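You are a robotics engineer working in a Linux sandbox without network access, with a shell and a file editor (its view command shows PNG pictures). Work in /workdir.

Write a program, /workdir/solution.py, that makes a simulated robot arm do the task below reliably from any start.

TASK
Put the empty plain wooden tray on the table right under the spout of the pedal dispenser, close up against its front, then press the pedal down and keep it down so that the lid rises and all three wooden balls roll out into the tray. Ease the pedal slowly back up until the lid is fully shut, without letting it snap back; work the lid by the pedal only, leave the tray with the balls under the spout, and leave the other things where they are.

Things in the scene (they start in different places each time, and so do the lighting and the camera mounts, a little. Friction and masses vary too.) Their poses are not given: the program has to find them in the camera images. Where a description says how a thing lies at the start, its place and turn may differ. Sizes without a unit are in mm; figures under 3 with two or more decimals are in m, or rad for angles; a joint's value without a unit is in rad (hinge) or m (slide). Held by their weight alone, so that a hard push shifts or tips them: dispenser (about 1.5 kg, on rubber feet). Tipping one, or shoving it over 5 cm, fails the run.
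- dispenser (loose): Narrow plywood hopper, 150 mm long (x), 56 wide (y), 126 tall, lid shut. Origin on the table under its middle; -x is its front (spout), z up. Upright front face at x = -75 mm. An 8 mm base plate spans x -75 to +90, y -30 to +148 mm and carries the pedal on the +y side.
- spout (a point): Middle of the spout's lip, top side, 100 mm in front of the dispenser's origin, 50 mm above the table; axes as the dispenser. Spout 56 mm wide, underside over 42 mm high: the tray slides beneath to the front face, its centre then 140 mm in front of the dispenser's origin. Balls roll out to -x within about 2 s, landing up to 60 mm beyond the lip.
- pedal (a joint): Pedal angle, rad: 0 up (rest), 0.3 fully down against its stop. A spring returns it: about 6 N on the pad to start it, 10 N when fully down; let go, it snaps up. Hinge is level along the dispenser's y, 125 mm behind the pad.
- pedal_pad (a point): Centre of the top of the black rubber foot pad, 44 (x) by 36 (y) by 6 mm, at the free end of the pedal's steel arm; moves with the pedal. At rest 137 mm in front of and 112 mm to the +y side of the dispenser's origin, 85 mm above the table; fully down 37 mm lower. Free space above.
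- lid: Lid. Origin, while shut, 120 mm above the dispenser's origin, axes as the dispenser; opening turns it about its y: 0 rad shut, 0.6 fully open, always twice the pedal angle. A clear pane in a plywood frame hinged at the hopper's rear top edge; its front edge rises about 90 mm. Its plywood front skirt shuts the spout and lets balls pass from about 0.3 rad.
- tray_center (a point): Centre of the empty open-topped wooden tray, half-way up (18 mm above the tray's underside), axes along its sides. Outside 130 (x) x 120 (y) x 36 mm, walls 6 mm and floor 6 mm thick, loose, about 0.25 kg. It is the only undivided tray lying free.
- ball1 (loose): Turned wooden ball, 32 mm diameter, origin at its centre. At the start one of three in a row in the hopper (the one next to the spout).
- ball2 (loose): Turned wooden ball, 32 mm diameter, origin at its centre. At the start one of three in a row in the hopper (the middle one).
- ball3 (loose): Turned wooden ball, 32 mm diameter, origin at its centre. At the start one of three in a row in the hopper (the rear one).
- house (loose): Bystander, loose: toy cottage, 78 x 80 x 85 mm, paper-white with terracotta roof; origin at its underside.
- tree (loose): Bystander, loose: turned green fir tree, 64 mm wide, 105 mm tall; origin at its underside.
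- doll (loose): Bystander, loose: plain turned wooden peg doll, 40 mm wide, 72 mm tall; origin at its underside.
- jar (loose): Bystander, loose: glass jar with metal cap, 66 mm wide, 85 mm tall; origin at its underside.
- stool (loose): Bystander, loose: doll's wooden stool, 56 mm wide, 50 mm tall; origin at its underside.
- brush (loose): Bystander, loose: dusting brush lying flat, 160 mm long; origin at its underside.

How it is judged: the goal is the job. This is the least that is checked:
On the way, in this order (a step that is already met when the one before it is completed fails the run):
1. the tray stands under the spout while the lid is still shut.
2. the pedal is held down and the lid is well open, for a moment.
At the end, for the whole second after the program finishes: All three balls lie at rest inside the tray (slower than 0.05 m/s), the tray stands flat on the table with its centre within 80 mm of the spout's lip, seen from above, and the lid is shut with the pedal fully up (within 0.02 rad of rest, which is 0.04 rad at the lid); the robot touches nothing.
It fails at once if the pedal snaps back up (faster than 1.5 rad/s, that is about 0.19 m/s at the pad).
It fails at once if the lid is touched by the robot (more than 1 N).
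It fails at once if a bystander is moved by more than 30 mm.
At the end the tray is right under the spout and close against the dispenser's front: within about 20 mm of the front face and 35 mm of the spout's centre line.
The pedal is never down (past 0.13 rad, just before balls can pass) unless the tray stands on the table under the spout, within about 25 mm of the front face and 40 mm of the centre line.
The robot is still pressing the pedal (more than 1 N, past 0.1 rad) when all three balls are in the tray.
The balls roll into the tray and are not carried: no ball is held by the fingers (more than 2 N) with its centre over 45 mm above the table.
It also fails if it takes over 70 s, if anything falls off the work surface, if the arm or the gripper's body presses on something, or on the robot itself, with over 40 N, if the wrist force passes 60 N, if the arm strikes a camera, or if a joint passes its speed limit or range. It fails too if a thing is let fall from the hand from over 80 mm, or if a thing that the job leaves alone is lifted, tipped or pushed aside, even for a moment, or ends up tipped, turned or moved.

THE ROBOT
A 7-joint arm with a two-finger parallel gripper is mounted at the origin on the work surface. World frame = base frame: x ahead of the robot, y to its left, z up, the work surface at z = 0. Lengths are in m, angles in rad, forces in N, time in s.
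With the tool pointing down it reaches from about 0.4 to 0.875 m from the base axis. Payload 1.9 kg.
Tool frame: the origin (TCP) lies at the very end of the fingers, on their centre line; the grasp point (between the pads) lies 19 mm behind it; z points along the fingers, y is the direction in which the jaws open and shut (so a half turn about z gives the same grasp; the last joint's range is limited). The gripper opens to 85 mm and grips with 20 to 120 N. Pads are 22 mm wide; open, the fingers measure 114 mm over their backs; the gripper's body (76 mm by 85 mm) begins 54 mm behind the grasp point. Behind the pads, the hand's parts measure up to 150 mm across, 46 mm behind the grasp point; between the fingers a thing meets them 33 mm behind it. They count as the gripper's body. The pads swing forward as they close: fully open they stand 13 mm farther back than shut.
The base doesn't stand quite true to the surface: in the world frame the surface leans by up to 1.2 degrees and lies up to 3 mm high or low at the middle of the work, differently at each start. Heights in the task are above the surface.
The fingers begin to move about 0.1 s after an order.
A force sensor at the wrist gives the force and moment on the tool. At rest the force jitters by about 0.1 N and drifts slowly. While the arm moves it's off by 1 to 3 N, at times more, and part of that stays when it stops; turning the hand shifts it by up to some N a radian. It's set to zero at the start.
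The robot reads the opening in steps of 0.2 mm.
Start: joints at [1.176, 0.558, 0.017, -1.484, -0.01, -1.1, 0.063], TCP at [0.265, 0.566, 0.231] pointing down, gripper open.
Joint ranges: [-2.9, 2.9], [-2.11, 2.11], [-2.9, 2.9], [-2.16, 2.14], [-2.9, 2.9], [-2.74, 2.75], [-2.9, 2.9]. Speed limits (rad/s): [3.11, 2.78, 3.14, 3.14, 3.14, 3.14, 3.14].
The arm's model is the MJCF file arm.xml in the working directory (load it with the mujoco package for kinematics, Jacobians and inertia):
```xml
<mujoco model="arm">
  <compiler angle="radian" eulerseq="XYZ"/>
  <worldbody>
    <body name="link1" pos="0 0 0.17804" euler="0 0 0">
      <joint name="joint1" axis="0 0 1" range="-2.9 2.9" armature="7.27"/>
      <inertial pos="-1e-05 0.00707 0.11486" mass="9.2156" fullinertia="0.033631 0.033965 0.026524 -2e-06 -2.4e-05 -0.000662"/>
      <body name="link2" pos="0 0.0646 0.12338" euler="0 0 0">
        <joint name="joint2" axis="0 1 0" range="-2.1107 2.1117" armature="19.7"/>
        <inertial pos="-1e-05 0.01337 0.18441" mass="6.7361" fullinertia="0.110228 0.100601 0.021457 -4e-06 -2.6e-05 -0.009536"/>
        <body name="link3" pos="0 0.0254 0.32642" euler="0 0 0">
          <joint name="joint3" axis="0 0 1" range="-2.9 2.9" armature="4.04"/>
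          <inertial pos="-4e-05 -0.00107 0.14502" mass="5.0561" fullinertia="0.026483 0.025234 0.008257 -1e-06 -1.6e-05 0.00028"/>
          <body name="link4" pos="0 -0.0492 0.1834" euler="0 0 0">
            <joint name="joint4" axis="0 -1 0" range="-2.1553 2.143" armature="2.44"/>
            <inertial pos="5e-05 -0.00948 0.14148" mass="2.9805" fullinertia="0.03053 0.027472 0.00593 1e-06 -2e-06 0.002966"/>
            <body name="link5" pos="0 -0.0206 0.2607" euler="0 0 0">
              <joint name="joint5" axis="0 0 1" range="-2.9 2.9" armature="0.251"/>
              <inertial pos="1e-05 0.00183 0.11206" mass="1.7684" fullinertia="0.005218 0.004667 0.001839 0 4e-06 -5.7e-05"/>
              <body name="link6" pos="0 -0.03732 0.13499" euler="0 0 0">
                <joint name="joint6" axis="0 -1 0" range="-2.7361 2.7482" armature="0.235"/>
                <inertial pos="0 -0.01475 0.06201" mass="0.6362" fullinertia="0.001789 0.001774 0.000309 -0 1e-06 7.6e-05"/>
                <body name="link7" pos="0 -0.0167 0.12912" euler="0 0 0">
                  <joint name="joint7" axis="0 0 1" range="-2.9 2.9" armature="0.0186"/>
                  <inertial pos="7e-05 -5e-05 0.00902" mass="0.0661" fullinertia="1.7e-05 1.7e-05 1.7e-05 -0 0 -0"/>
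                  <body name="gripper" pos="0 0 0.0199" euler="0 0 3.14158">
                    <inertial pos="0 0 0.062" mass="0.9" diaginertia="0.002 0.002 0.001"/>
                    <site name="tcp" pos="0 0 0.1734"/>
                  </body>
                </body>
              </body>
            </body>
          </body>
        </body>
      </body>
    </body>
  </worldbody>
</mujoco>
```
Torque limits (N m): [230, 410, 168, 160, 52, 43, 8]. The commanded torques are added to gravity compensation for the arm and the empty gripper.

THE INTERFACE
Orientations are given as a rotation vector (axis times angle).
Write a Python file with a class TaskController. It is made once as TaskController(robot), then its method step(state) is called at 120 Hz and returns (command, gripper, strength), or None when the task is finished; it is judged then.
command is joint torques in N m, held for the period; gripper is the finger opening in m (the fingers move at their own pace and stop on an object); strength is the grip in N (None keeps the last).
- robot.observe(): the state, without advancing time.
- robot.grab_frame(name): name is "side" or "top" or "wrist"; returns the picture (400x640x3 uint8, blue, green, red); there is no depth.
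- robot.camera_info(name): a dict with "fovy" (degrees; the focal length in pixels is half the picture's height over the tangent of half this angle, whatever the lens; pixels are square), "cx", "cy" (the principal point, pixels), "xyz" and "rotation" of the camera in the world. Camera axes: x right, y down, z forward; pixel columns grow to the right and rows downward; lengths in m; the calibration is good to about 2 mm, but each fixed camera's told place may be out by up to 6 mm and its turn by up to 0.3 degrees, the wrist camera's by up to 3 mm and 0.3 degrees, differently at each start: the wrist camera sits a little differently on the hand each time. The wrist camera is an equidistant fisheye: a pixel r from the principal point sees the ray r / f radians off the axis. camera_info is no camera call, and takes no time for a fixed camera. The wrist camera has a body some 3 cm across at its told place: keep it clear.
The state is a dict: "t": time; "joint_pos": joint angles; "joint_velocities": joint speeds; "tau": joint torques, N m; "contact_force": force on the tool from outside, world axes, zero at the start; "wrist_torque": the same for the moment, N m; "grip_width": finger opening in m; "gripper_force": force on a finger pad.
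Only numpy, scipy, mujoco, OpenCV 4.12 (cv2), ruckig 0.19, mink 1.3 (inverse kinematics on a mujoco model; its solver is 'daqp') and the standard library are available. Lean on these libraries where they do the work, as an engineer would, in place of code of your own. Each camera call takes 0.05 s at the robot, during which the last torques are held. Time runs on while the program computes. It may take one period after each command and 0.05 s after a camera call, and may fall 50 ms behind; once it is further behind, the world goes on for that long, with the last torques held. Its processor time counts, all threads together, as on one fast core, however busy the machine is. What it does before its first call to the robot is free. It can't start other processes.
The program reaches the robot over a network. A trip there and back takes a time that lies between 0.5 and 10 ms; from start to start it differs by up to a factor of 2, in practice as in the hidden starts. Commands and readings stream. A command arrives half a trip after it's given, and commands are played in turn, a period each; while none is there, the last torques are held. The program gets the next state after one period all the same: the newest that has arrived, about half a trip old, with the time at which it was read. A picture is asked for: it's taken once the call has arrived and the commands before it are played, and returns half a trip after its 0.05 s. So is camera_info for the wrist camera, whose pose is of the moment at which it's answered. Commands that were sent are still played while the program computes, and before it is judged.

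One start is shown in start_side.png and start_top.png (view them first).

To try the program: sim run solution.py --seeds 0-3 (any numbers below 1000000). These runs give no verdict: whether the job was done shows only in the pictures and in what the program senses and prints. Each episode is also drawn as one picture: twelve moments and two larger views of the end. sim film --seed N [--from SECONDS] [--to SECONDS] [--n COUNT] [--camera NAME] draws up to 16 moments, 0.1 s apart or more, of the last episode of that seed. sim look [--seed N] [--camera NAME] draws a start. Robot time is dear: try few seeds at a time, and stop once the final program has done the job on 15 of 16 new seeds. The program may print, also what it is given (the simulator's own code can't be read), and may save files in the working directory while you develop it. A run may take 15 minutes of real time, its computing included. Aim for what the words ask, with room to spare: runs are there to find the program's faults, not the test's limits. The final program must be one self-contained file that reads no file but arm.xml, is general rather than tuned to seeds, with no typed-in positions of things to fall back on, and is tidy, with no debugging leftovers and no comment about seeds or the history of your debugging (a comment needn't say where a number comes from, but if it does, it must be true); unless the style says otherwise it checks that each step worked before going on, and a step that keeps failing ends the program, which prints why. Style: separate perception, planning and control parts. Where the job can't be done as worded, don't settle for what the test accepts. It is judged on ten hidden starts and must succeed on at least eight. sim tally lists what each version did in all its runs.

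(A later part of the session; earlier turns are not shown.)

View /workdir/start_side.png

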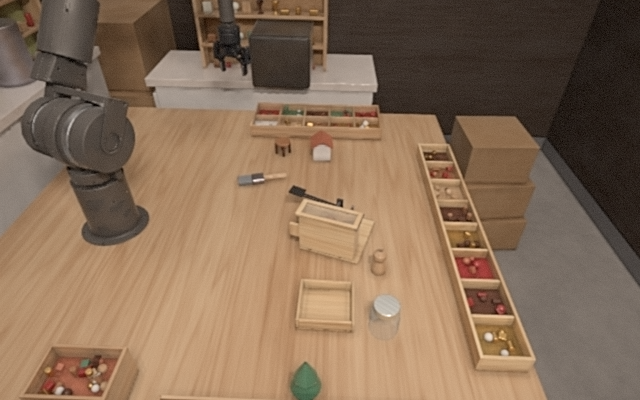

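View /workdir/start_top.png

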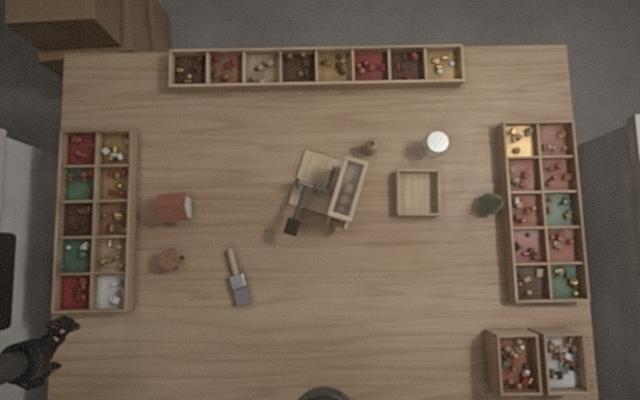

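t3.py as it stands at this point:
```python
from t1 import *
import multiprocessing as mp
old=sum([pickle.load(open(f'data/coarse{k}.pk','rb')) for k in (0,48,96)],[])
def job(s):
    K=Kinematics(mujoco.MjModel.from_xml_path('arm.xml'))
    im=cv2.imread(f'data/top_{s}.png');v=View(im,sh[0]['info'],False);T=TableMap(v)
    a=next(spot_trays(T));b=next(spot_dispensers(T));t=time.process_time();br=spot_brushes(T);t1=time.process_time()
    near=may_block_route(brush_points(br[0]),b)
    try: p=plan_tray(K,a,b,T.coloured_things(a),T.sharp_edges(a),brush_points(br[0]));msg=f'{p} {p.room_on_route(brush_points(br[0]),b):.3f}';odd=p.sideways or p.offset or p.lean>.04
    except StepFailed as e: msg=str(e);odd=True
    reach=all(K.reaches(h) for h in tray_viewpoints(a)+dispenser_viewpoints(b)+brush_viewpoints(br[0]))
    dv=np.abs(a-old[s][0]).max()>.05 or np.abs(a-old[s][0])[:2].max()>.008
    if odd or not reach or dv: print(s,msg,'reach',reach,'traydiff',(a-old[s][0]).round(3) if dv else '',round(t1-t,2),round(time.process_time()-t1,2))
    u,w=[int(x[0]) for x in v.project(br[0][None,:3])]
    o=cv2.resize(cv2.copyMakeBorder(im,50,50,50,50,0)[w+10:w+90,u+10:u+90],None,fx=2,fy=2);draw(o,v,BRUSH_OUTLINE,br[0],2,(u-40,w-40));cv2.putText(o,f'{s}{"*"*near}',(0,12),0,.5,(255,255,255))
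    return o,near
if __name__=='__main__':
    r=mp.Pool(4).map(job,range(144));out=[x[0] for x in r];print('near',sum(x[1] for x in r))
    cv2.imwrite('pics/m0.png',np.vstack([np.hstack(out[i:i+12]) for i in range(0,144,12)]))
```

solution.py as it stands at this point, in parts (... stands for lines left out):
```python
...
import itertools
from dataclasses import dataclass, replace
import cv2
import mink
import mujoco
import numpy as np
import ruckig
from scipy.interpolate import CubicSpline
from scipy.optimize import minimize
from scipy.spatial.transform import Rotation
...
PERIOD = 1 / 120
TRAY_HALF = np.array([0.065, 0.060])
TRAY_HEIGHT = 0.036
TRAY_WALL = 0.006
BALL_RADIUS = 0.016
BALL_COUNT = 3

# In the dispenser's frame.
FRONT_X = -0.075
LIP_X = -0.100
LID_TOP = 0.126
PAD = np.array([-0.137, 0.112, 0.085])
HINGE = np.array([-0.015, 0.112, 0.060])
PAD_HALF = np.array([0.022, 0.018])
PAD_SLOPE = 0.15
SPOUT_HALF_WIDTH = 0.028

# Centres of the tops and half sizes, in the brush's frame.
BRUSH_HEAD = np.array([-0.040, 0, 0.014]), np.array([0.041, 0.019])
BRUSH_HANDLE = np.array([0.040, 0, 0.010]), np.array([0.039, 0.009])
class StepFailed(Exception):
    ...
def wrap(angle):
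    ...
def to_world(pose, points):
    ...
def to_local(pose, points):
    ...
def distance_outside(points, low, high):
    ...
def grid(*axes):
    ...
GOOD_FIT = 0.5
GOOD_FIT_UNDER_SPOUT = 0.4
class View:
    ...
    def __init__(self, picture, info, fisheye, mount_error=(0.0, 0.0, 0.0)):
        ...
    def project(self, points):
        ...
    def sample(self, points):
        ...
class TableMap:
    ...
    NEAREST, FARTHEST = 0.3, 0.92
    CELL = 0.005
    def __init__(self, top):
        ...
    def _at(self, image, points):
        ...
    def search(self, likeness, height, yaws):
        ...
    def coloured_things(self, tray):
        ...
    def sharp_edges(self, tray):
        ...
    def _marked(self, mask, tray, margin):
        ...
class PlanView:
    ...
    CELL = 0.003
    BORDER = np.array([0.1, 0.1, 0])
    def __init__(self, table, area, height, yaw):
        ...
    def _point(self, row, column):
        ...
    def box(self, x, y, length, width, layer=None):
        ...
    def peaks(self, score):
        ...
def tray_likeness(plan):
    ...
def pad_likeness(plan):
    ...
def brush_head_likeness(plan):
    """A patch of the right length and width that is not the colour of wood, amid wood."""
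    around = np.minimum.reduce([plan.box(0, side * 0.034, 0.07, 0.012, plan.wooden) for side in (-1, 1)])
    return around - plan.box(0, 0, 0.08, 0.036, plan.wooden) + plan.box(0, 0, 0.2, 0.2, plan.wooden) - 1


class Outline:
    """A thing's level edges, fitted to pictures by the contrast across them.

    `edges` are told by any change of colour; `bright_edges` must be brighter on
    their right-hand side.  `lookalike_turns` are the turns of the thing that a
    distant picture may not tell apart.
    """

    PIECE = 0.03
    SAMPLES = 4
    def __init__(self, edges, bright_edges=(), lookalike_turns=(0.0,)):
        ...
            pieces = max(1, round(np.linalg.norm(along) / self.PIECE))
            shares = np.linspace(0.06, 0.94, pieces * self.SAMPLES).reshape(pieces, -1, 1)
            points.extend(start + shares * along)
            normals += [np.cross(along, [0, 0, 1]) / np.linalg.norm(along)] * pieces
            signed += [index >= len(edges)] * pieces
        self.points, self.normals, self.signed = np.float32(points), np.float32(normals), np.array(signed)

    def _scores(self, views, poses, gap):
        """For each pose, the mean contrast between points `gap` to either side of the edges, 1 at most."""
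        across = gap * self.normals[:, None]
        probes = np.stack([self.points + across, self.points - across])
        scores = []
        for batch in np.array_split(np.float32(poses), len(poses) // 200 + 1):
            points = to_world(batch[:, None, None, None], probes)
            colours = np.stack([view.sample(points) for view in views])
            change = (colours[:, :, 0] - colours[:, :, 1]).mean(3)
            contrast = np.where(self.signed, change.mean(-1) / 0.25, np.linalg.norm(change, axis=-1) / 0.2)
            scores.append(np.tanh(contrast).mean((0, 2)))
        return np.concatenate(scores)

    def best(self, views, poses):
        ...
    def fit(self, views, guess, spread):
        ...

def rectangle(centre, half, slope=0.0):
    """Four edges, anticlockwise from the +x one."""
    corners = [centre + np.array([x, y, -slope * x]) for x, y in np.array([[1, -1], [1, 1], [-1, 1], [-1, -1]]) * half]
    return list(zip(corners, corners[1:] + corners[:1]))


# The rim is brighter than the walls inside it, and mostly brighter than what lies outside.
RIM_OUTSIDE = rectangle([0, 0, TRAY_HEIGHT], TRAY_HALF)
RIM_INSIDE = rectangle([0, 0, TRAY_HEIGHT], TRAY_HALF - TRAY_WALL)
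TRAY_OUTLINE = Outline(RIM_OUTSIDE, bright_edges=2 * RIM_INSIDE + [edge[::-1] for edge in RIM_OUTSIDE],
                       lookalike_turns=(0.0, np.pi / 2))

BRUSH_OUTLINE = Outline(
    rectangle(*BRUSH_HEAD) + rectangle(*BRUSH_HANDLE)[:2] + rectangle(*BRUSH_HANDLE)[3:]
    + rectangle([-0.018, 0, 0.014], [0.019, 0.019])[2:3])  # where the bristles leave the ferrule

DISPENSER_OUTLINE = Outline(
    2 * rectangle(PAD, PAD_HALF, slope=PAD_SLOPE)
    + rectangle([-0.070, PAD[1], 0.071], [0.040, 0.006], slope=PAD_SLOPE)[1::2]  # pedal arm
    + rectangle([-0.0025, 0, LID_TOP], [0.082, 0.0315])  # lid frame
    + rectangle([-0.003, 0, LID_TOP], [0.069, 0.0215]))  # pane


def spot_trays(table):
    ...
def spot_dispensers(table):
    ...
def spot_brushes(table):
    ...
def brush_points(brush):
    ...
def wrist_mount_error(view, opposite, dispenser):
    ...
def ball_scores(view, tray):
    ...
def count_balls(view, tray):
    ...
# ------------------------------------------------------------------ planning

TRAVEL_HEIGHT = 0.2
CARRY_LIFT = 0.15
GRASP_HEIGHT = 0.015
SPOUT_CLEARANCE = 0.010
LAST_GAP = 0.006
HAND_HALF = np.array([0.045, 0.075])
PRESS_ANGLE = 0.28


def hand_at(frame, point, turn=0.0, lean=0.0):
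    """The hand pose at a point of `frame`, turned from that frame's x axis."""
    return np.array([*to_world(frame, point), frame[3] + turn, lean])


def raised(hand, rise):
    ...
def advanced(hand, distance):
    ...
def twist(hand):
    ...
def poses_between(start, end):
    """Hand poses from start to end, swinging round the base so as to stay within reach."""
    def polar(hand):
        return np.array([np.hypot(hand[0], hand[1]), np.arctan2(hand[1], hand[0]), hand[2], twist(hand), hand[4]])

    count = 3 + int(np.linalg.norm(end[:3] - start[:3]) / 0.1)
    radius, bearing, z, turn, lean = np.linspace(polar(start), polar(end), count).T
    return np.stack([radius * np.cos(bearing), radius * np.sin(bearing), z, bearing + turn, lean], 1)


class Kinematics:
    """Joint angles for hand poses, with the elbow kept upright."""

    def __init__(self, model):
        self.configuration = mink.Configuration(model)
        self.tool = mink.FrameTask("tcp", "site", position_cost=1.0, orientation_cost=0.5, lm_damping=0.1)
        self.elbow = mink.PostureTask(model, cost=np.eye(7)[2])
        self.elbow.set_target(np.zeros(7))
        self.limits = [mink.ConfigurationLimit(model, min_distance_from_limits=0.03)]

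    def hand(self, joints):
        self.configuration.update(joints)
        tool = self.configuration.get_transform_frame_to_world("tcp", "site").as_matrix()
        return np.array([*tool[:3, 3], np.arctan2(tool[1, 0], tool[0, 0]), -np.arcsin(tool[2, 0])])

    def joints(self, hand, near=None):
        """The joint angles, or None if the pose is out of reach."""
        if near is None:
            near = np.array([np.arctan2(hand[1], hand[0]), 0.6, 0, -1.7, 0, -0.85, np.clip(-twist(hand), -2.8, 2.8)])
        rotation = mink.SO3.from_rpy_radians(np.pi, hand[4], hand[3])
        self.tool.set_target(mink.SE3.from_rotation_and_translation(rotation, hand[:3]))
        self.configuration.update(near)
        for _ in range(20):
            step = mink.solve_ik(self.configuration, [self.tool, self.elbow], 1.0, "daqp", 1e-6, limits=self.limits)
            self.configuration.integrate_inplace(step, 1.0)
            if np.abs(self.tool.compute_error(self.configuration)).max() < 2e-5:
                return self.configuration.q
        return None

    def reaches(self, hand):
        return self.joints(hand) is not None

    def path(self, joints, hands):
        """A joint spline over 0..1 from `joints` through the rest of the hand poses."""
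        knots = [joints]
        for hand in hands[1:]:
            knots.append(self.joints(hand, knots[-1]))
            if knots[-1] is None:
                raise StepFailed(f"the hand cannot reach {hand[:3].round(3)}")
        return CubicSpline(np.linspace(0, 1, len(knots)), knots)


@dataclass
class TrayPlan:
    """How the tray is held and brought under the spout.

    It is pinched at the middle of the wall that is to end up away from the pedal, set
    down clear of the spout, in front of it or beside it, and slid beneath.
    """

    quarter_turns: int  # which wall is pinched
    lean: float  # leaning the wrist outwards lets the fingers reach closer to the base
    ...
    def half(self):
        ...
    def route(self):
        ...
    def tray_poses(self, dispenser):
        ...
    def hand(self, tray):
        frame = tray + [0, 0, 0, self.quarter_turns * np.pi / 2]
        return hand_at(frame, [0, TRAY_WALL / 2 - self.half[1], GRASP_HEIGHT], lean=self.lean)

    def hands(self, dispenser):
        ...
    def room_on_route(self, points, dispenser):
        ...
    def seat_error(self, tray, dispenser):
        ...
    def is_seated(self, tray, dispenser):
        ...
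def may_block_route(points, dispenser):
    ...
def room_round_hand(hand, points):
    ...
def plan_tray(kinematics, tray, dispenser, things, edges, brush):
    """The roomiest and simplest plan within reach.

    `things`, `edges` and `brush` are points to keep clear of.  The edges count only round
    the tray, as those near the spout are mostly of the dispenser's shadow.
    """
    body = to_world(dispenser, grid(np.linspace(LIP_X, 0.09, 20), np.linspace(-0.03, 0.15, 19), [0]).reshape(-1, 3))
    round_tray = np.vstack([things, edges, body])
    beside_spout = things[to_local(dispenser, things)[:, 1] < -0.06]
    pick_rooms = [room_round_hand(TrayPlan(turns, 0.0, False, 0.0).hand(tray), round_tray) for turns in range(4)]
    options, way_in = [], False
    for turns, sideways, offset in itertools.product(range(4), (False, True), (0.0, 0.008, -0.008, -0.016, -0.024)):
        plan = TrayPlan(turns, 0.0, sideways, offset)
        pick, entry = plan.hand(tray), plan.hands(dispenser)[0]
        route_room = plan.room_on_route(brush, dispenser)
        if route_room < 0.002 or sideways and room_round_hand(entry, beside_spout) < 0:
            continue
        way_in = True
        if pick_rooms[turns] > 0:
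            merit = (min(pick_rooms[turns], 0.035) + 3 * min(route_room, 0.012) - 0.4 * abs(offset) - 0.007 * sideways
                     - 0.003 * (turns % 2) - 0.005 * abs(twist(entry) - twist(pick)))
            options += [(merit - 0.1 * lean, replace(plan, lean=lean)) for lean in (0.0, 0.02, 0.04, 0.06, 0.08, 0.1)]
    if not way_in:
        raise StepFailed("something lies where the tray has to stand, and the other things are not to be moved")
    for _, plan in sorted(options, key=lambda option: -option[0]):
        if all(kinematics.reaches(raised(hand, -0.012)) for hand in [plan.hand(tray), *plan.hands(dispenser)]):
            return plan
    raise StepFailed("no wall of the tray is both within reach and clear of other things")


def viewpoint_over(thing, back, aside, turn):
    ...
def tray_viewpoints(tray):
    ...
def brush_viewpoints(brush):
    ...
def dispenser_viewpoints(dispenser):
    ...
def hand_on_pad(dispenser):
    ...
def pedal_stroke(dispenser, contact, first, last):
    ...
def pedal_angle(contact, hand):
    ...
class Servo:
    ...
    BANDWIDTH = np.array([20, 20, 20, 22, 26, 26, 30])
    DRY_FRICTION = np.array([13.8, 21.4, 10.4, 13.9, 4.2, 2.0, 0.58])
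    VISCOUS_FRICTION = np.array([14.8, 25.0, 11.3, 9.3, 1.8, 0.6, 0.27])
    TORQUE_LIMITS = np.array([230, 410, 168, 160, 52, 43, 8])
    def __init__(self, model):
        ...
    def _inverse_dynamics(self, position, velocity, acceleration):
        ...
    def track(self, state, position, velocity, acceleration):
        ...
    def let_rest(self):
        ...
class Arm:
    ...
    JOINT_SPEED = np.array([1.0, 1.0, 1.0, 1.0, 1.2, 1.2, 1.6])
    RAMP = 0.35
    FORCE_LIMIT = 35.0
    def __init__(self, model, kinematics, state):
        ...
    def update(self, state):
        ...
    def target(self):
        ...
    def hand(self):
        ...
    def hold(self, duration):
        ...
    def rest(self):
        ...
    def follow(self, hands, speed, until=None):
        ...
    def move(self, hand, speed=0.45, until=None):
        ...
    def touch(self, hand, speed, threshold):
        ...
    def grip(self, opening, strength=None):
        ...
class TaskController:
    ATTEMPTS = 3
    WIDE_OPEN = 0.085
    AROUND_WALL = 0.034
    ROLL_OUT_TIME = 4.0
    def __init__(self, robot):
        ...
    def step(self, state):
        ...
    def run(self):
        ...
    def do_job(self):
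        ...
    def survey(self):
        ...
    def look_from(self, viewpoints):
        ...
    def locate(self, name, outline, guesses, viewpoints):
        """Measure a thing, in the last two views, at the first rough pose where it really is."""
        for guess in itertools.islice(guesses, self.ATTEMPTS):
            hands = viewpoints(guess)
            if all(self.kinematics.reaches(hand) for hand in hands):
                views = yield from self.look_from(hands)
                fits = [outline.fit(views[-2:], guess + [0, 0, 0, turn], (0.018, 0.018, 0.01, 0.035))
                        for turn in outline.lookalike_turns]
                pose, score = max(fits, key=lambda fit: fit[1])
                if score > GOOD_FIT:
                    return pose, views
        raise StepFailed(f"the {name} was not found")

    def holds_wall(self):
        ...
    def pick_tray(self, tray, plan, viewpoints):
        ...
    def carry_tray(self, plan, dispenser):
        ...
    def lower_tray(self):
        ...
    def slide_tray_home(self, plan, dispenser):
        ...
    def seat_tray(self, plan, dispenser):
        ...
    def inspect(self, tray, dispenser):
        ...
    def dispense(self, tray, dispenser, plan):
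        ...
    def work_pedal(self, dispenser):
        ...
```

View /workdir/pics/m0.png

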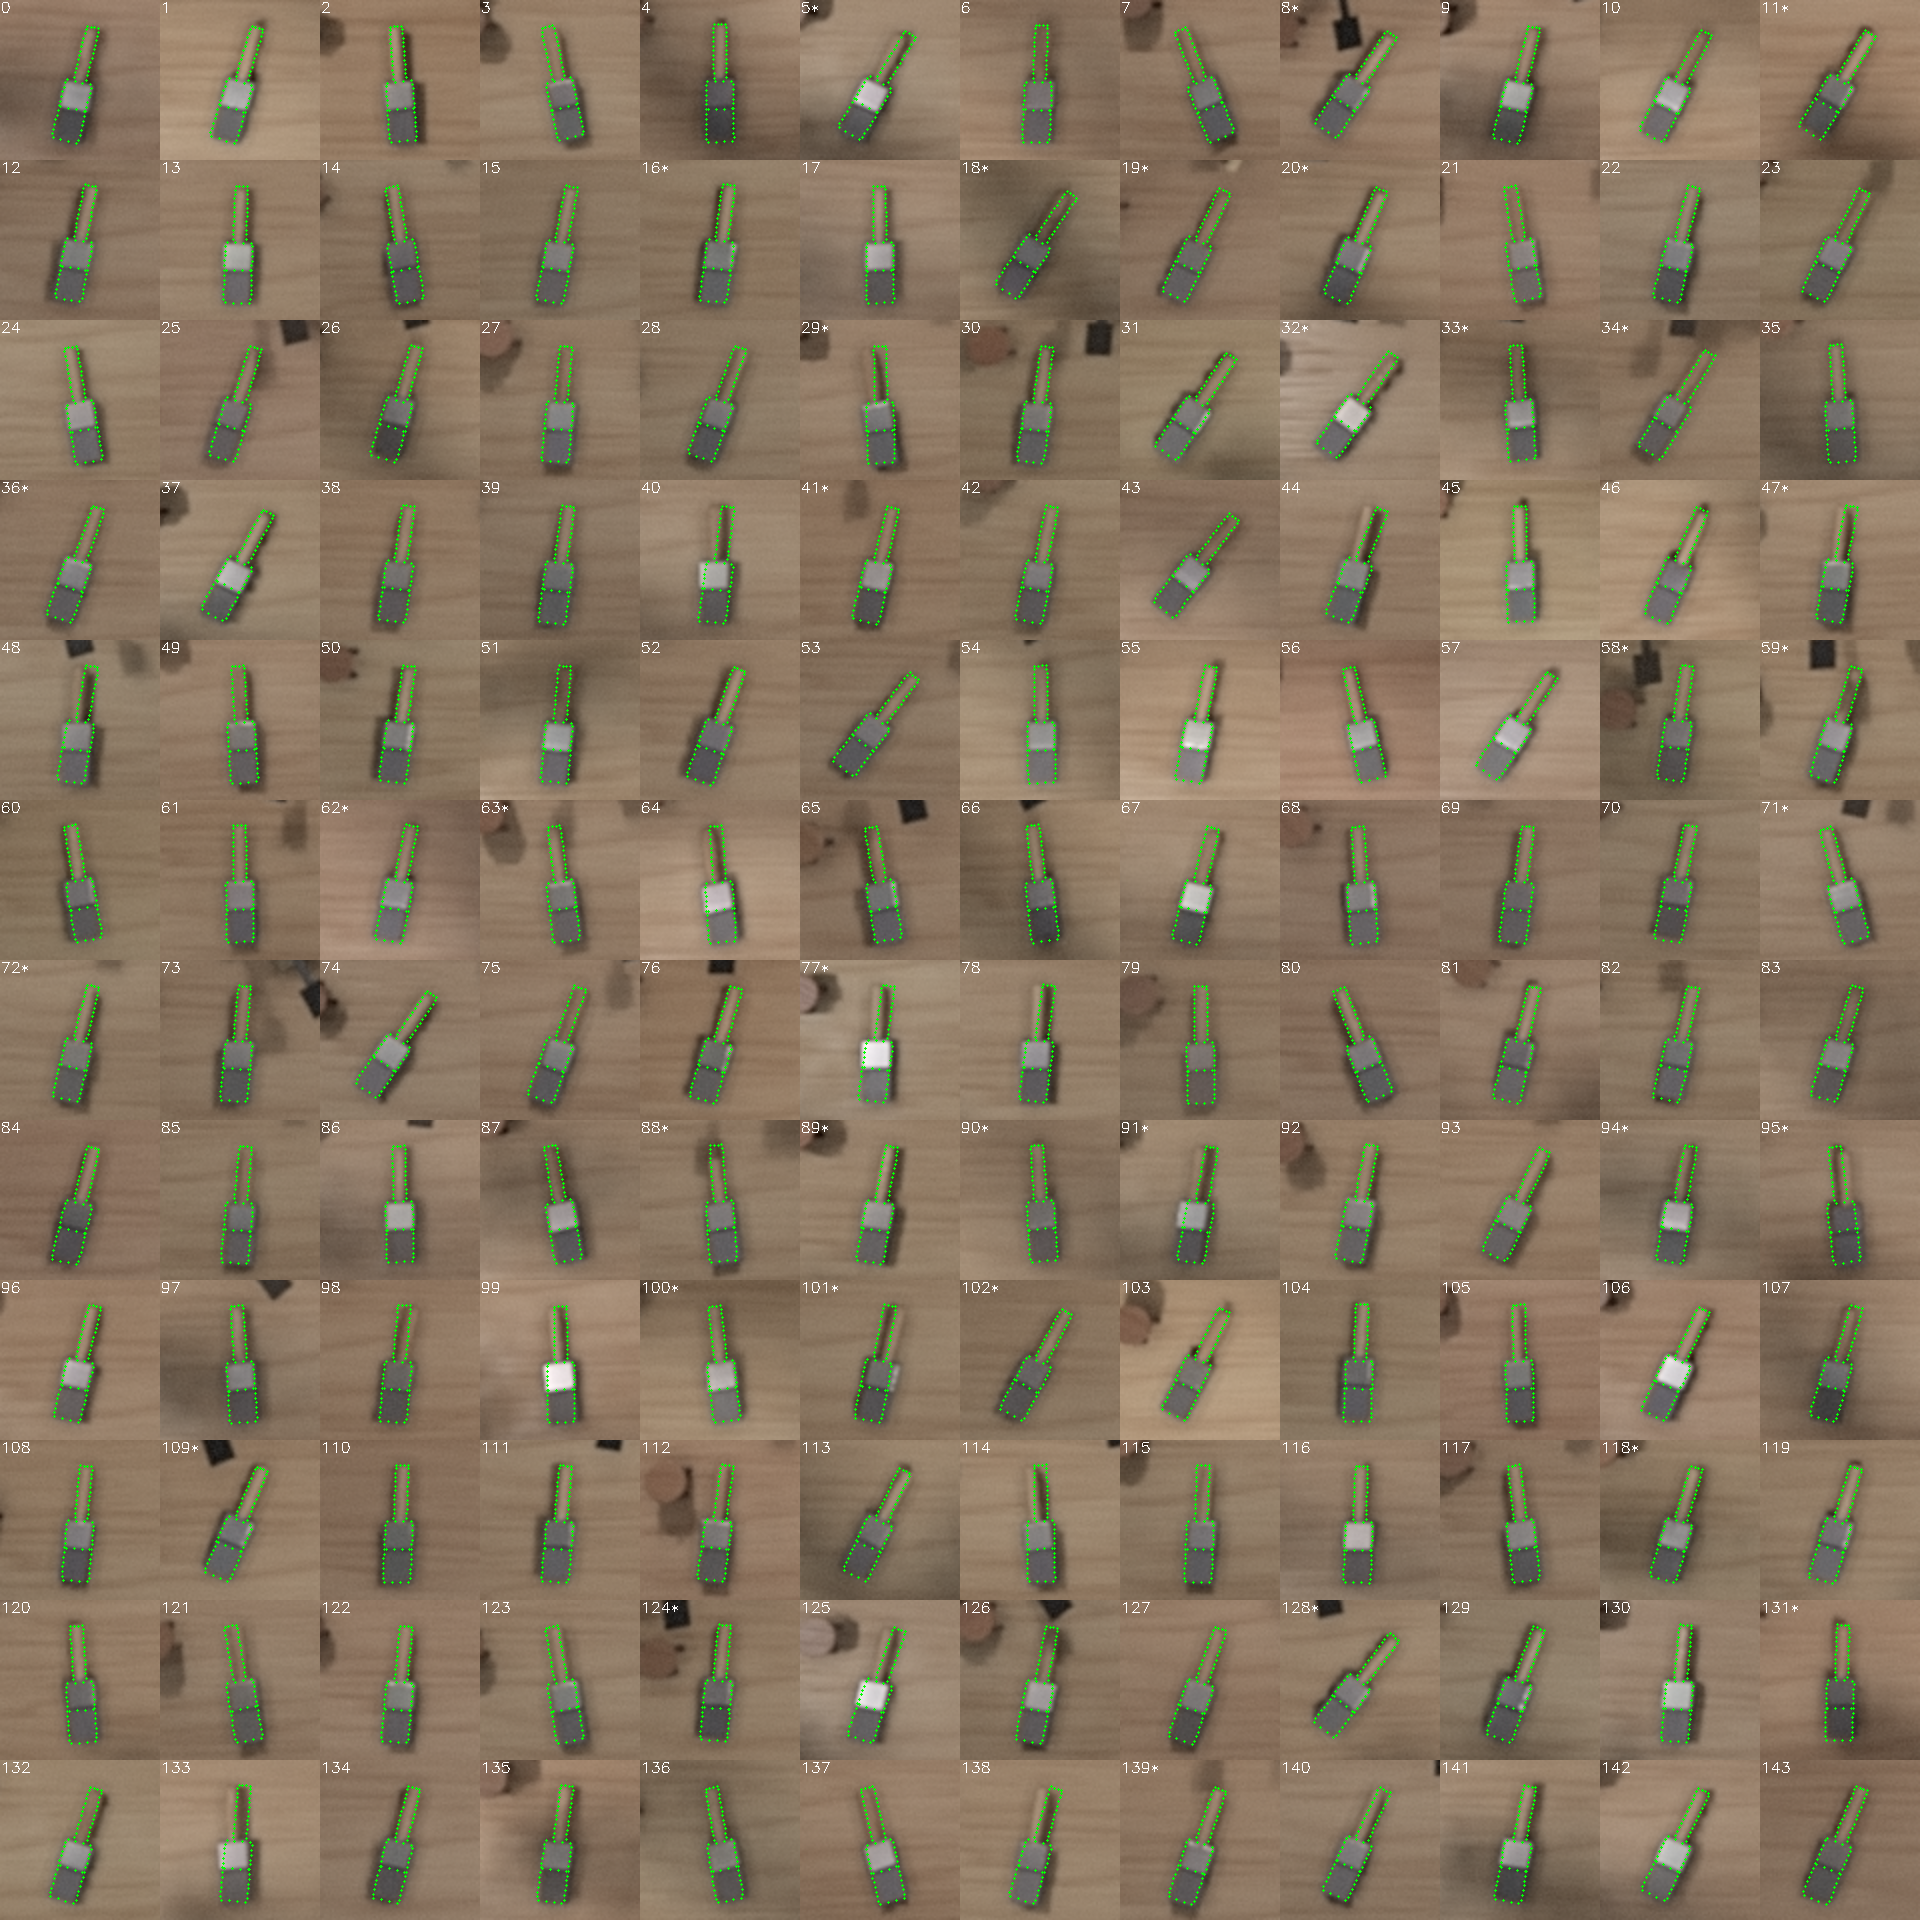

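```bash
cd /workdir; python - <<'E'
s=open('solution.py').read()
def rep(a,b):
    global s
    assert a in s,a
    s=s.replace(a,b)
def between(a,b,new):
    global s
    i=s.index(a);j=s.index(b,i);s=s[:i]+new+s[j:]
between('''    `edges` are told by any''','''    def _scores''','''    `edges` are told by any change of colour; `sided_edges` only by the change `towards`,
    from their left side to their right.  `lookalike_turns` are the turns of the thing
    that a distant picture may not tell apart.
    """

    PIECE = 0.03
    SAMPLES = 4

    def __init__(self, edges, sided_edges=(), towards=(0, 0, 0), lookalike_turns=(0.0,)):
        self.towards, self.lookalike_turns = np.float32(towards), lookalike_turns
        points, normals, sided = [], [], []
        for index, (start, end) in enumerate([*edges, *sided_edges]):
            along = end - start
            pieces = max(1, round(np.linalg.norm(along) / self.PIECE))
            shares = np.linspace(0.06, 0.94, pieces * self.SAMPLES).reshape(pieces, -1, 1)
            points.extend(start + shares * along)
            normals += [np.cross(along, [0, 0, 1]) / np.linalg.norm(along)] * pieces
            sided += [index >= len(edges)] * pieces
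        self.points, self.normals, self.sided = np.float32(points), np.float32(normals), np.array(sided)

''')
rep("np.where(self.signed, change.mean(-1) / 0.25,","np.where(self.sided, change @ self.towards,")
between("# The rim is brighter","DISPENSER_OUTLINE =",'''BRIGHTER = np.array([1, 1, 1]) / 0.75
WARMER = np.array([-1, 0, 1]) / 0.15

# The rim is brighter than the walls inside it, and mostly brighter than what lies outside.
RIM_OUTSIDE = rectangle([0, 0, TRAY_HEIGHT], TRAY_HALF)
RIM_INSIDE = rectangle([0, 0, TRAY_HEIGHT], TRAY_HALF - TRAY_WALL)
TRAY_OUTLINE = Outline(RIM_OUTSIDE, 2 * RIM_INSIDE + [edge[::-1] for edge in RIM_OUTSIDE], BRIGHTER,
                       lookalike_turns=(0.0, np.pi / 2))

# The handle is easily mistaken for its shadow, so the grey head counts for more.
BRUSH_OUTLINE = Outline(rectangle(*BRUSH_HANDLE), 3 * rectangle(*BRUSH_HEAD), WARMER)

''')
rep("min_distance_from_limits=0.03","min_distance_from_limits=0.018")
rep("LID_TOP = 0.126\n","LID_TOP = 0.126\nLID_FRONT_X = -0.085\n")
rep("HAND_HALF = np.array([0.045, 0.075])\n","HAND_HALF = np.array([0.045, 0.075])\nHAND_BODY_HALF = 0.038\nLID_CLEARANCE = 0.013\n")
rep('''        frame = tray + [0, 0, 0, self.quarter_turns * np.pi / 2]
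        return hand_at(frame, [0, TRAY_WALL / 2 - self.half[1], GRASP_HEIGHT], lean=self.lean)
''','''        """The hand on the wall, far enough back along it for the gripper's body to stay off the lid."""
        body_x = FRONT_X - self.half[0] + HAND_BODY_HALF + self.lean * (LID_TOP - GRASP_HEIGHT)
        along = min(0.0, LID_FRONT_X - LID_CLEARANCE - body_x)
        frame = tray + [0, 0, 0, self.quarter_turns * np.pi / 2]
        return hand_at(frame, [along, TRAY_WALL / 2 - self.half[1], GRASP_HEIGHT], lean=self.lean)
''')
rep("It is pinched at the middle of the wall","It is pinched by the wall")
rep("for lean in (0.0, 0.02, 0.04, 0.06, 0.08, 0.1)]","for lean in np.arange(8) * 0.02]")
rep("(0.018, 0.018, 0.01, 0.035)","(0.021, 0.021, 0.01, 0.035)")
open('solution.py','w').write(s)
E
sed -i 's/or not reach or dv:/or not reach:/; s/print(s,msg,/print(s,msg,a.round(2),b.round(2),/' t3.py; OMP_NUM_THREADS=1 python t3.py | sort -n | sed 's/TrayPlan//; s/np.float64//; s/reach True traydiff.*//'
```

View /workdir/pics/m0.png

```text
near 36
5 (quarter_turns=3, lean=(0.0), sideways=True, offset=0.0) 0.024 [ 0.64 -0.25  0.   -0.52] [ 0.67  0.16  0.   -0.38] 
8 (quarter_turns=3, lean=(0.0), sideways=False, offset=-0.016) 0.014 [ 0.56 -0.29  0.    0.18] [0.62 0.18 0.   0.25] 
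11 (quarter_turns=3, lean=(0.06), sideways=True, offset=0.0) 0.009 [ 0.46 -0.17  0.    0.08] [ 0.65  0.01  0.   -0.69] 
17 (quarter_turns=0, lean=(0.08), sideways=False, offset=0.0) 0.082 [ 0.5  -0.21  0.   -0.4 ] [ 0.61 -0.06  0.   -0.54] 
19 something lies where the tray has to stand, and the other things are not to be moved [ 0.52 -0.23  0.    0.51] [ 0.59  0.19  0.   -0.52] 
20 something lies where the tray has to stand, and the other things are not to be moved [ 0.49 -0.31  0.   -0.49] [ 0.6   0.17  0.   -0.03] 
32 (quarter_turns=3, lean=(0.0), sideways=True, offset=-0.024) 0.003 [ 0.53 -0.32  0.   -0.31] [ 0.65  0.14  0.   -0.15] 
36 (quarter_turns=3, lean=(0.0), sideways=True, offset=0.0) 0.035 [ 0.6  -0.13  0.    0.31] [ 0.65  0.16  0.   -0.19] 
58 (quarter_turns=0, lean=(0.0), sideways=False, offset=-0.008) 0.017 [ 0.51 -0.06  0.   -0.36] [0.64 0.24 0.   0.18] 
59 (quarter_turns=3, lean=(0.0), sideways=False, offset=-0.008) 0.017 [ 0.49 -0.29  0.   -0.2 ] [0.63 0.14 0.   0.1 ] 
61 no wall of the tray is both within reach and clear of other things [ 0.54 -0.25  0.   -0.55] [ 0.58  0.04  0.   -0.26] 
62 (quarter_turns=3, lean=(0.0), sideways=True, offset=0.0) 0.022 [ 0.55 -0.32  0.    0.16] [ 0.63  0.21  0.   -0.13] 
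63 (quarter_turns=3, lean=(0.0), sideways=True, offset=-0.024) 0.011 [ 0.45 -0.31  0.   -0.13] [ 0.63  0.17  0.   -0.3 ] 
67 (quarter_turns=3, lean=(0.12), sideways=False, offset=0.0) 0.057 [ 0.42 -0.24  0.   -0.2 ] [ 0.61 -0.06  0.   -0.47] 
71 no wall of the tray is both within reach and clear of other things [ 0.59 -0.29  0.   -0.4 ] [ 0.58  0.05  0.   -0.19] 
72 (quarter_turns=0, lean=(0.0), sideways=True, offset=0.0) 0.020 [ 0.47 -0.17  0.   -0.41] [ 0.66  0.04  0.   -0.41] 
77 (quarter_turns=0, lean=(0.0), sideways=False, offset=-0.024) 0.016 [ 0.63 -0.27  0.   -0.4 ] [ 0.63  0.15  0.   -0.26] 
91 (quarter_turns=3, lean=(0.0), sideways=True, offset=0.0) 0.036 [ 0.59 -0.35  0.   -0.1 ] [ 0.65  0.04  0.   -0.46] 
100 (quarter_turns=3, lean=(0.0), sideways=True, offset=0.0) 0.010 [ 0.6  -0.21  0.   -0.02] [ 0.67  0.16  0.   -0.23] 
101 (quarter_turns=1, lean=(0.0), sideways=True, offset=0.0) 0.039 [ 0.6  -0.35  0.   -0.2 ] [ 0.67  0.1   0.   -0.21] 
102 something lies where the tray has to stand, and the other things are not to be moved [ 0.69 -0.14  0.    0.27] [ 0.63  0.14  0.   -0.26] 
111 (quarter_turns=3, lean=(0.08), sideways=False, offset=0.0) 0.082 [ 0.5  -0.33  0.   -0.5 ] [ 0.61  0.02  0.   -0.16] 
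124 (quarter_turns=0, lean=(0.0), sideways=False, offset=-0.016) 0.014 [ 0.6  -0.21  0.   -0.5 ] [0.64 0.22 0.   0.21] 
128 (quarter_turns=0, lean=(0.0), sideways=False, offset=-0.024) 0.006 [ 0.62 -0.23  0.   -0.55] [0.66 0.17 0.   0.25] 
131 (quarter_turns=3, lean=(0.0), sideways=True, offset=0.0) 0.032 [ 0.61 -0.25  0.   -0.14] [ 0.68  0.13  0.   -0.42]
```

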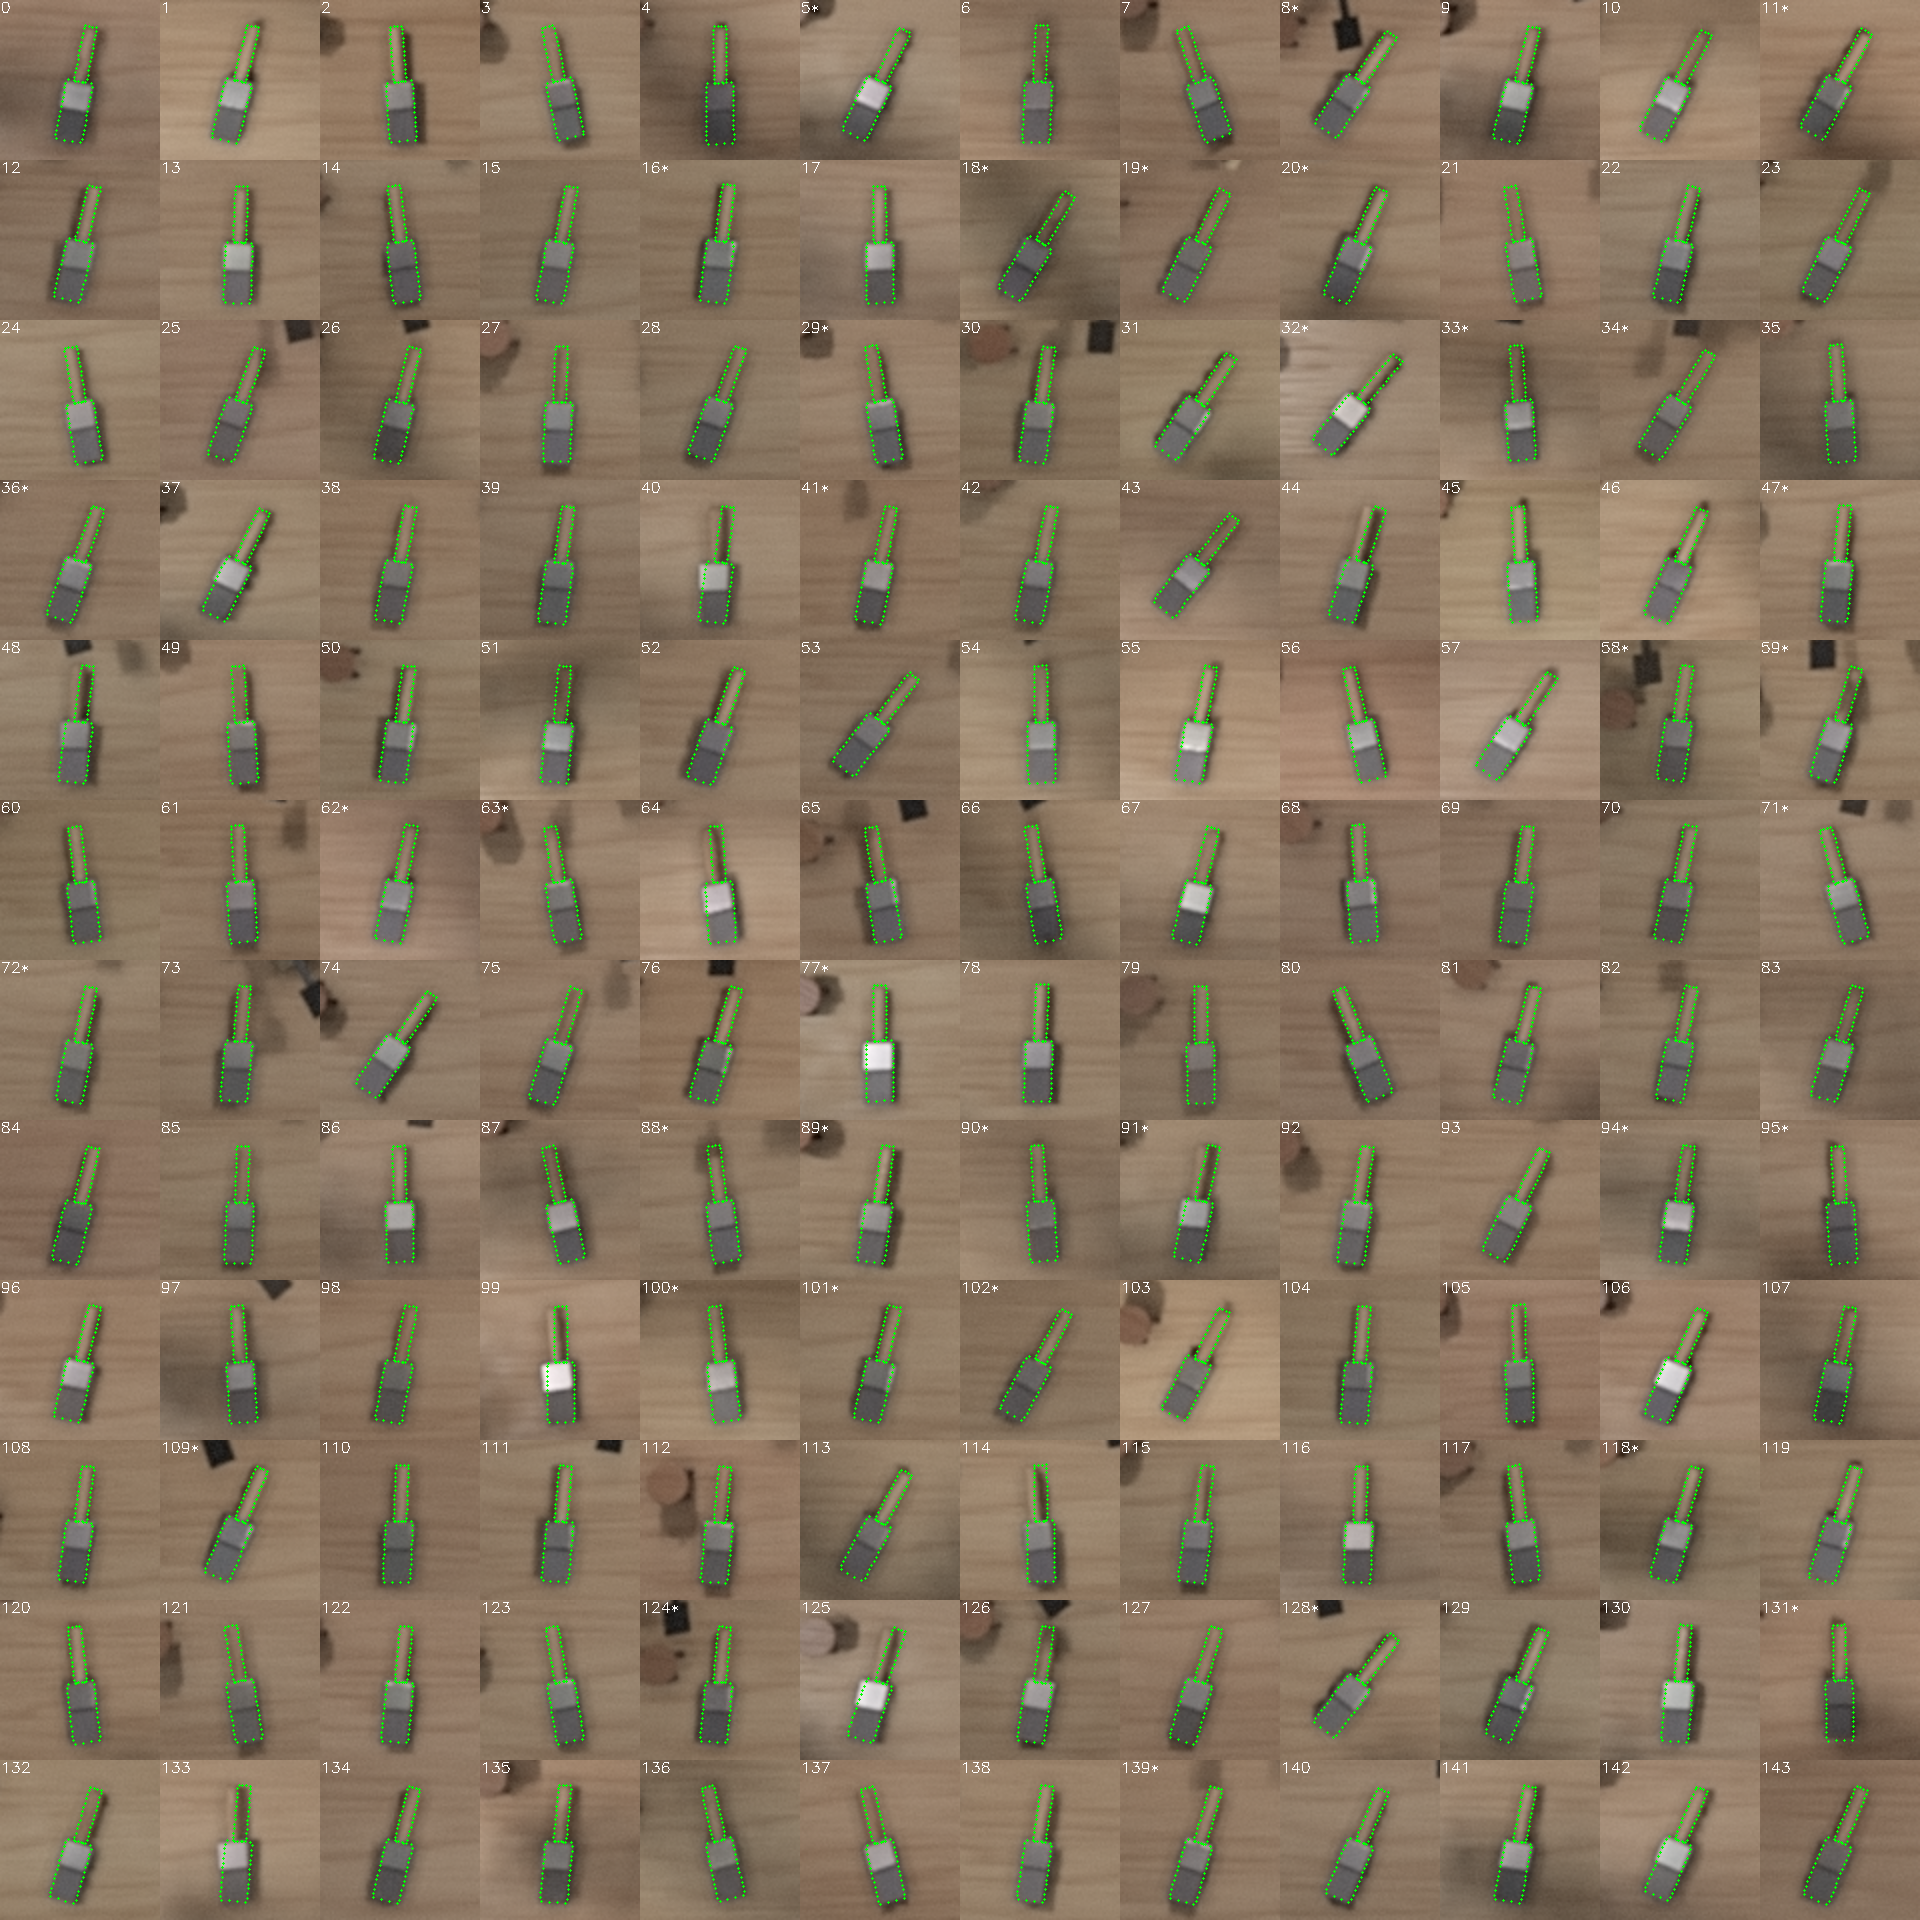

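```bash
cd /workdir; sed -i 's/(0.021, 0.021, 0.01, 0.035)/(0.021, 0.021, 0.01, 0.07)/' solution.py; cat solution.py tail.py > dev.py; for s in 20 32 61 46; do sim run dev.py --seeds $s; done
```

```text
seed 20: ran (14.24 s, 1.72 s of it while the program computed)
  peaks (forces smoothed over 0.04 s; joint_speed as a share of its limit): {'wrist_N': 1.43, 'joint_speed': 0.5}
  printed:
    6.3 disp [ 0.6024  0.1665  0.0009 -0.0166] moved [-0.1  2.6  0.9 -3.8] score 0.83
    6.3 disp [ 0.6042  0.1653  0.0009 -0.026 ] moved [ 1.8 -1.1  0.  -9.3] score 0.93
    8.6 brush [0.3316 0.2332 0.0012 5.8992] moved [  2.8   3.2   1.2 -17.5] score 0.81
    12.3 tray [ 0.5019 -0.3204  0.0031 -0.4913] moved [ 0.2  6.2  3.1 -1.3] score 0.82
    12.3 tray [ 0.5082 -0.3177  0.0061  1.068 ] moved [  6.5   8.8   6.1 -12.8] score 0.56
    Stopped: something lies where the tray has to stand, and the other things are not to be moved.
seed 20 drawn, picture: /workdir/pics/film_9_20.png
1 run
seed 32: ran (53.33 s, 2.91 s of it while the program computed)
  peaks (forces smoothed over 0.04 s; joint_speed as a share of its limit): {'wrist_N': 11.2, 'joint_speed': 0.5}
  printed:
    6.5 disp [ 0.646   0.1568  0.0051 -0.165 ] moved [-1.7 -9.3  5.1 -1.2] score 0.77
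    6.5 disp [ 0.6468  0.1568  0.0051 -0.1744] moved [ 0.8 -0.   0.  -9.5] score 0.89
    9.2 brush [0.3951 0.2883 0.0012 5.6394] moved [-0.8 -5.4  1.2 36.9] score 0.79
    13.1 tray [ 0.5256 -0.2944  0.0005 -0.3223] moved [-0.1 -9.5  0.5 -3.6] score 0.83
    13.1 tray [ 0.5273 -0.3004  0.0033  1.2548] moved [  1.6 -15.5   3.3   2.7] score 0.53
    TrayPlan(quarter_turns=3, lean=np.float64(0.0), sideways=False, offset=-0.024) brush room 0.002
    18.1 touch None w 0.03404
    23.9 touch None w 0.00481
    26.1 touch short by 11.0 z 16.1 w 0.00481
    28.1 touch None w 0.00481
    29.6 touch short by 7.4 z 18.1 w 0.00481
    30.9 touch short by 20.4 z 16.5 w 0.00481
    35.0 tray [ 0.5089  0.156  -0.0065 -4.8745] moved [ -0.4   0.1 -11.6   7.6] score 0.56
    35.0 disp [ 0.6467  0.1564  0.0051 -0.1662] moved [ 0.3 -0.5  0.   3.5] score 0.82
       gap,offset [  0.9 -23.1]
    37.9 hold 0.3 [0.3 1.1 0.3] z 105.4
    39.8 touch short by 8.3 z 86.4 w 0.0
    45.6 hold 4.0 [-0.5 -1.5  9.4] z 51.9
    48.6 hold 0.2 [1.3 0.4 5.4] z 84.1
    51.5 tray [ 0.5098  0.1552 -0.0001 -4.8871] moved [  0.9  -0.8   6.4 -12.6] score 0.64
    51.5 disp [ 0.6469  0.1562  0.0051 -0.1672] moved [ 0.2 -0.2  0.  -1. ] score 0.84
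       gap,offset [  0.  -23.8]
    51.5 balls 3 [0.96, 0.89, 0.77, 0.2]
    Done: the three balls are in the tray under the spout and the lid is shut.
seed 32 drawn, picture: /workdir/pics/film_10_32.png
1 run
seed 61: ran (12.48 s, 1.7 s of it while the program computed)
  peaks (forces smoothed over 0.04 s; joint_speed as a share of its limit): {'wrist_N': 1.43, 'joint_speed': 0.5}
  printed:
    6.5 disp [ 0.5747  0.0472 -0.0041 -0.2959] moved [ 0.3  5.4 -4.1 -2.2] score 0.82
    6.5 disp [ 0.5729  0.0435 -0.0041 -0.2965] moved [-1.8 -3.7  0.  -0.6] score 0.87
    10.3 tray [ 0.5232 -0.2407 -0.007  -0.5746] moved [ 0.7  1.6 -7.   2. ] score 0.84
    10.3 tray [ 0.5242 -0.2472 -0.0056  1.0004] moved [ 1.6 -4.9 -5.6  6.2] score 0.5
    Stopped: no wall of the tray is both within reach and clear of other things.
seed 61 drawn, picture: /workdir/pics/film_11_61.png
1 run
seed 46: ran (66.12 s, 2.66 s of it while the program computed)
  peaks (forces smoothed over 0.04 s; joint_speed as a share of its limit): {'wrist_N': 11.14, 'joint_speed': 0.5}
  printed:
    7.1 disp [ 0.7115 -0.0418 -0.0012 -0.0505] moved [ 1.6  0.  -1.2 -5.9] score 0.73
    7.1 disp [ 0.7116 -0.038  -0.0012 -0.0511] moved [ 0.1  3.8  0.  -0.5] score 0.81
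    10.9 tray [ 0.4936 -0.3587  0.0002 -0.2047] moved [1.  1.2 0.2 7.8] score 0.69
    10.9 tray [ 0.4896 -0.3527 -0.0001  1.3661] moved [-3.   7.2 -0.1  7.8] score 0.41
    TrayPlan(quarter_turns=3, lean=np.float64(0.0), sideways=False, offset=0.0) brush room inf
    15.7 touch None w 0.03404
    21.2 touch None w 0.004995
    22.9 touch short by 14.0 z 12.7 w 0.004995
    24.9 touch None w 0.004995
    26.6 touch short by 6.7 z 14.7 w 0.004995
    27.9 touch short by 20.1 z 12.8 w 0.004995
    32.0 tray [ 0.5762 -0.0339 -0.0039 -4.7609] moved [-0.5 -0.8 -2.7  2.3] score 0.64
    32.0 disp [ 0.712  -0.0391 -0.0012 -0.0446] moved [0.5 0.8 0.  6.2] score 0.72
       gap,offset [ 0.9 -0.8]
    34.9 hold 0.3 [ 0.5 -0.6 -0. ] z 99.1
    36.5 touch short by 11.9 z 83.7 w 0.0
    42.3 hold 4.0 [-1.1 -4.2  9.2] z 49.2
    45.3 hold 0.2 [ 2.5 -5.   5. ] z 81.4
    48.2 tray [ 0.5764 -0.0339 -0.0037 -4.7589] moved [ 0.2 -0.   0.2  2. ] score 0.66
    48.2 disp [ 0.7118 -0.0393 -0.0012 -0.0457] moved [-0.2 -0.2  0.  -1.1] score 0.73
       gap,offset [ 0.5 -0.7]
    48.2 balls 4 [0.94, 0.92, 0.85, 0.5]
    51.1 hold 0.3 [ 0.6 -0.5 -0.3] z 99.1
    52.7 touch short by 11.9 z 83.7 w 0.0
    58.5 hold 4.0 [-2.3 -1.1  8.9] z 49.2
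    61.5 hold 0.2 [ 1.5 -3.8  5.3] z 81.4
    64.4 tray [ 0.5763 -0.0338 -0.0037 -4.7585] moved [-0.   0.1  0.   0.4] score 0.67
    64.4 disp [ 0.7118 -0.0393 -0.0012 -0.0452] moved [0.  0.  0.  0.5] score 0.73
       gap,offset [ 0.6 -0.6]
    64.4 balls 4 [0.94, 0.93, 0.85, 0.45]
    Stopped: 4 balls are to be seen in the tray, not 3.
seed 46 drawn, picture: /workdir/pics/film_12_46.png
1 run
```

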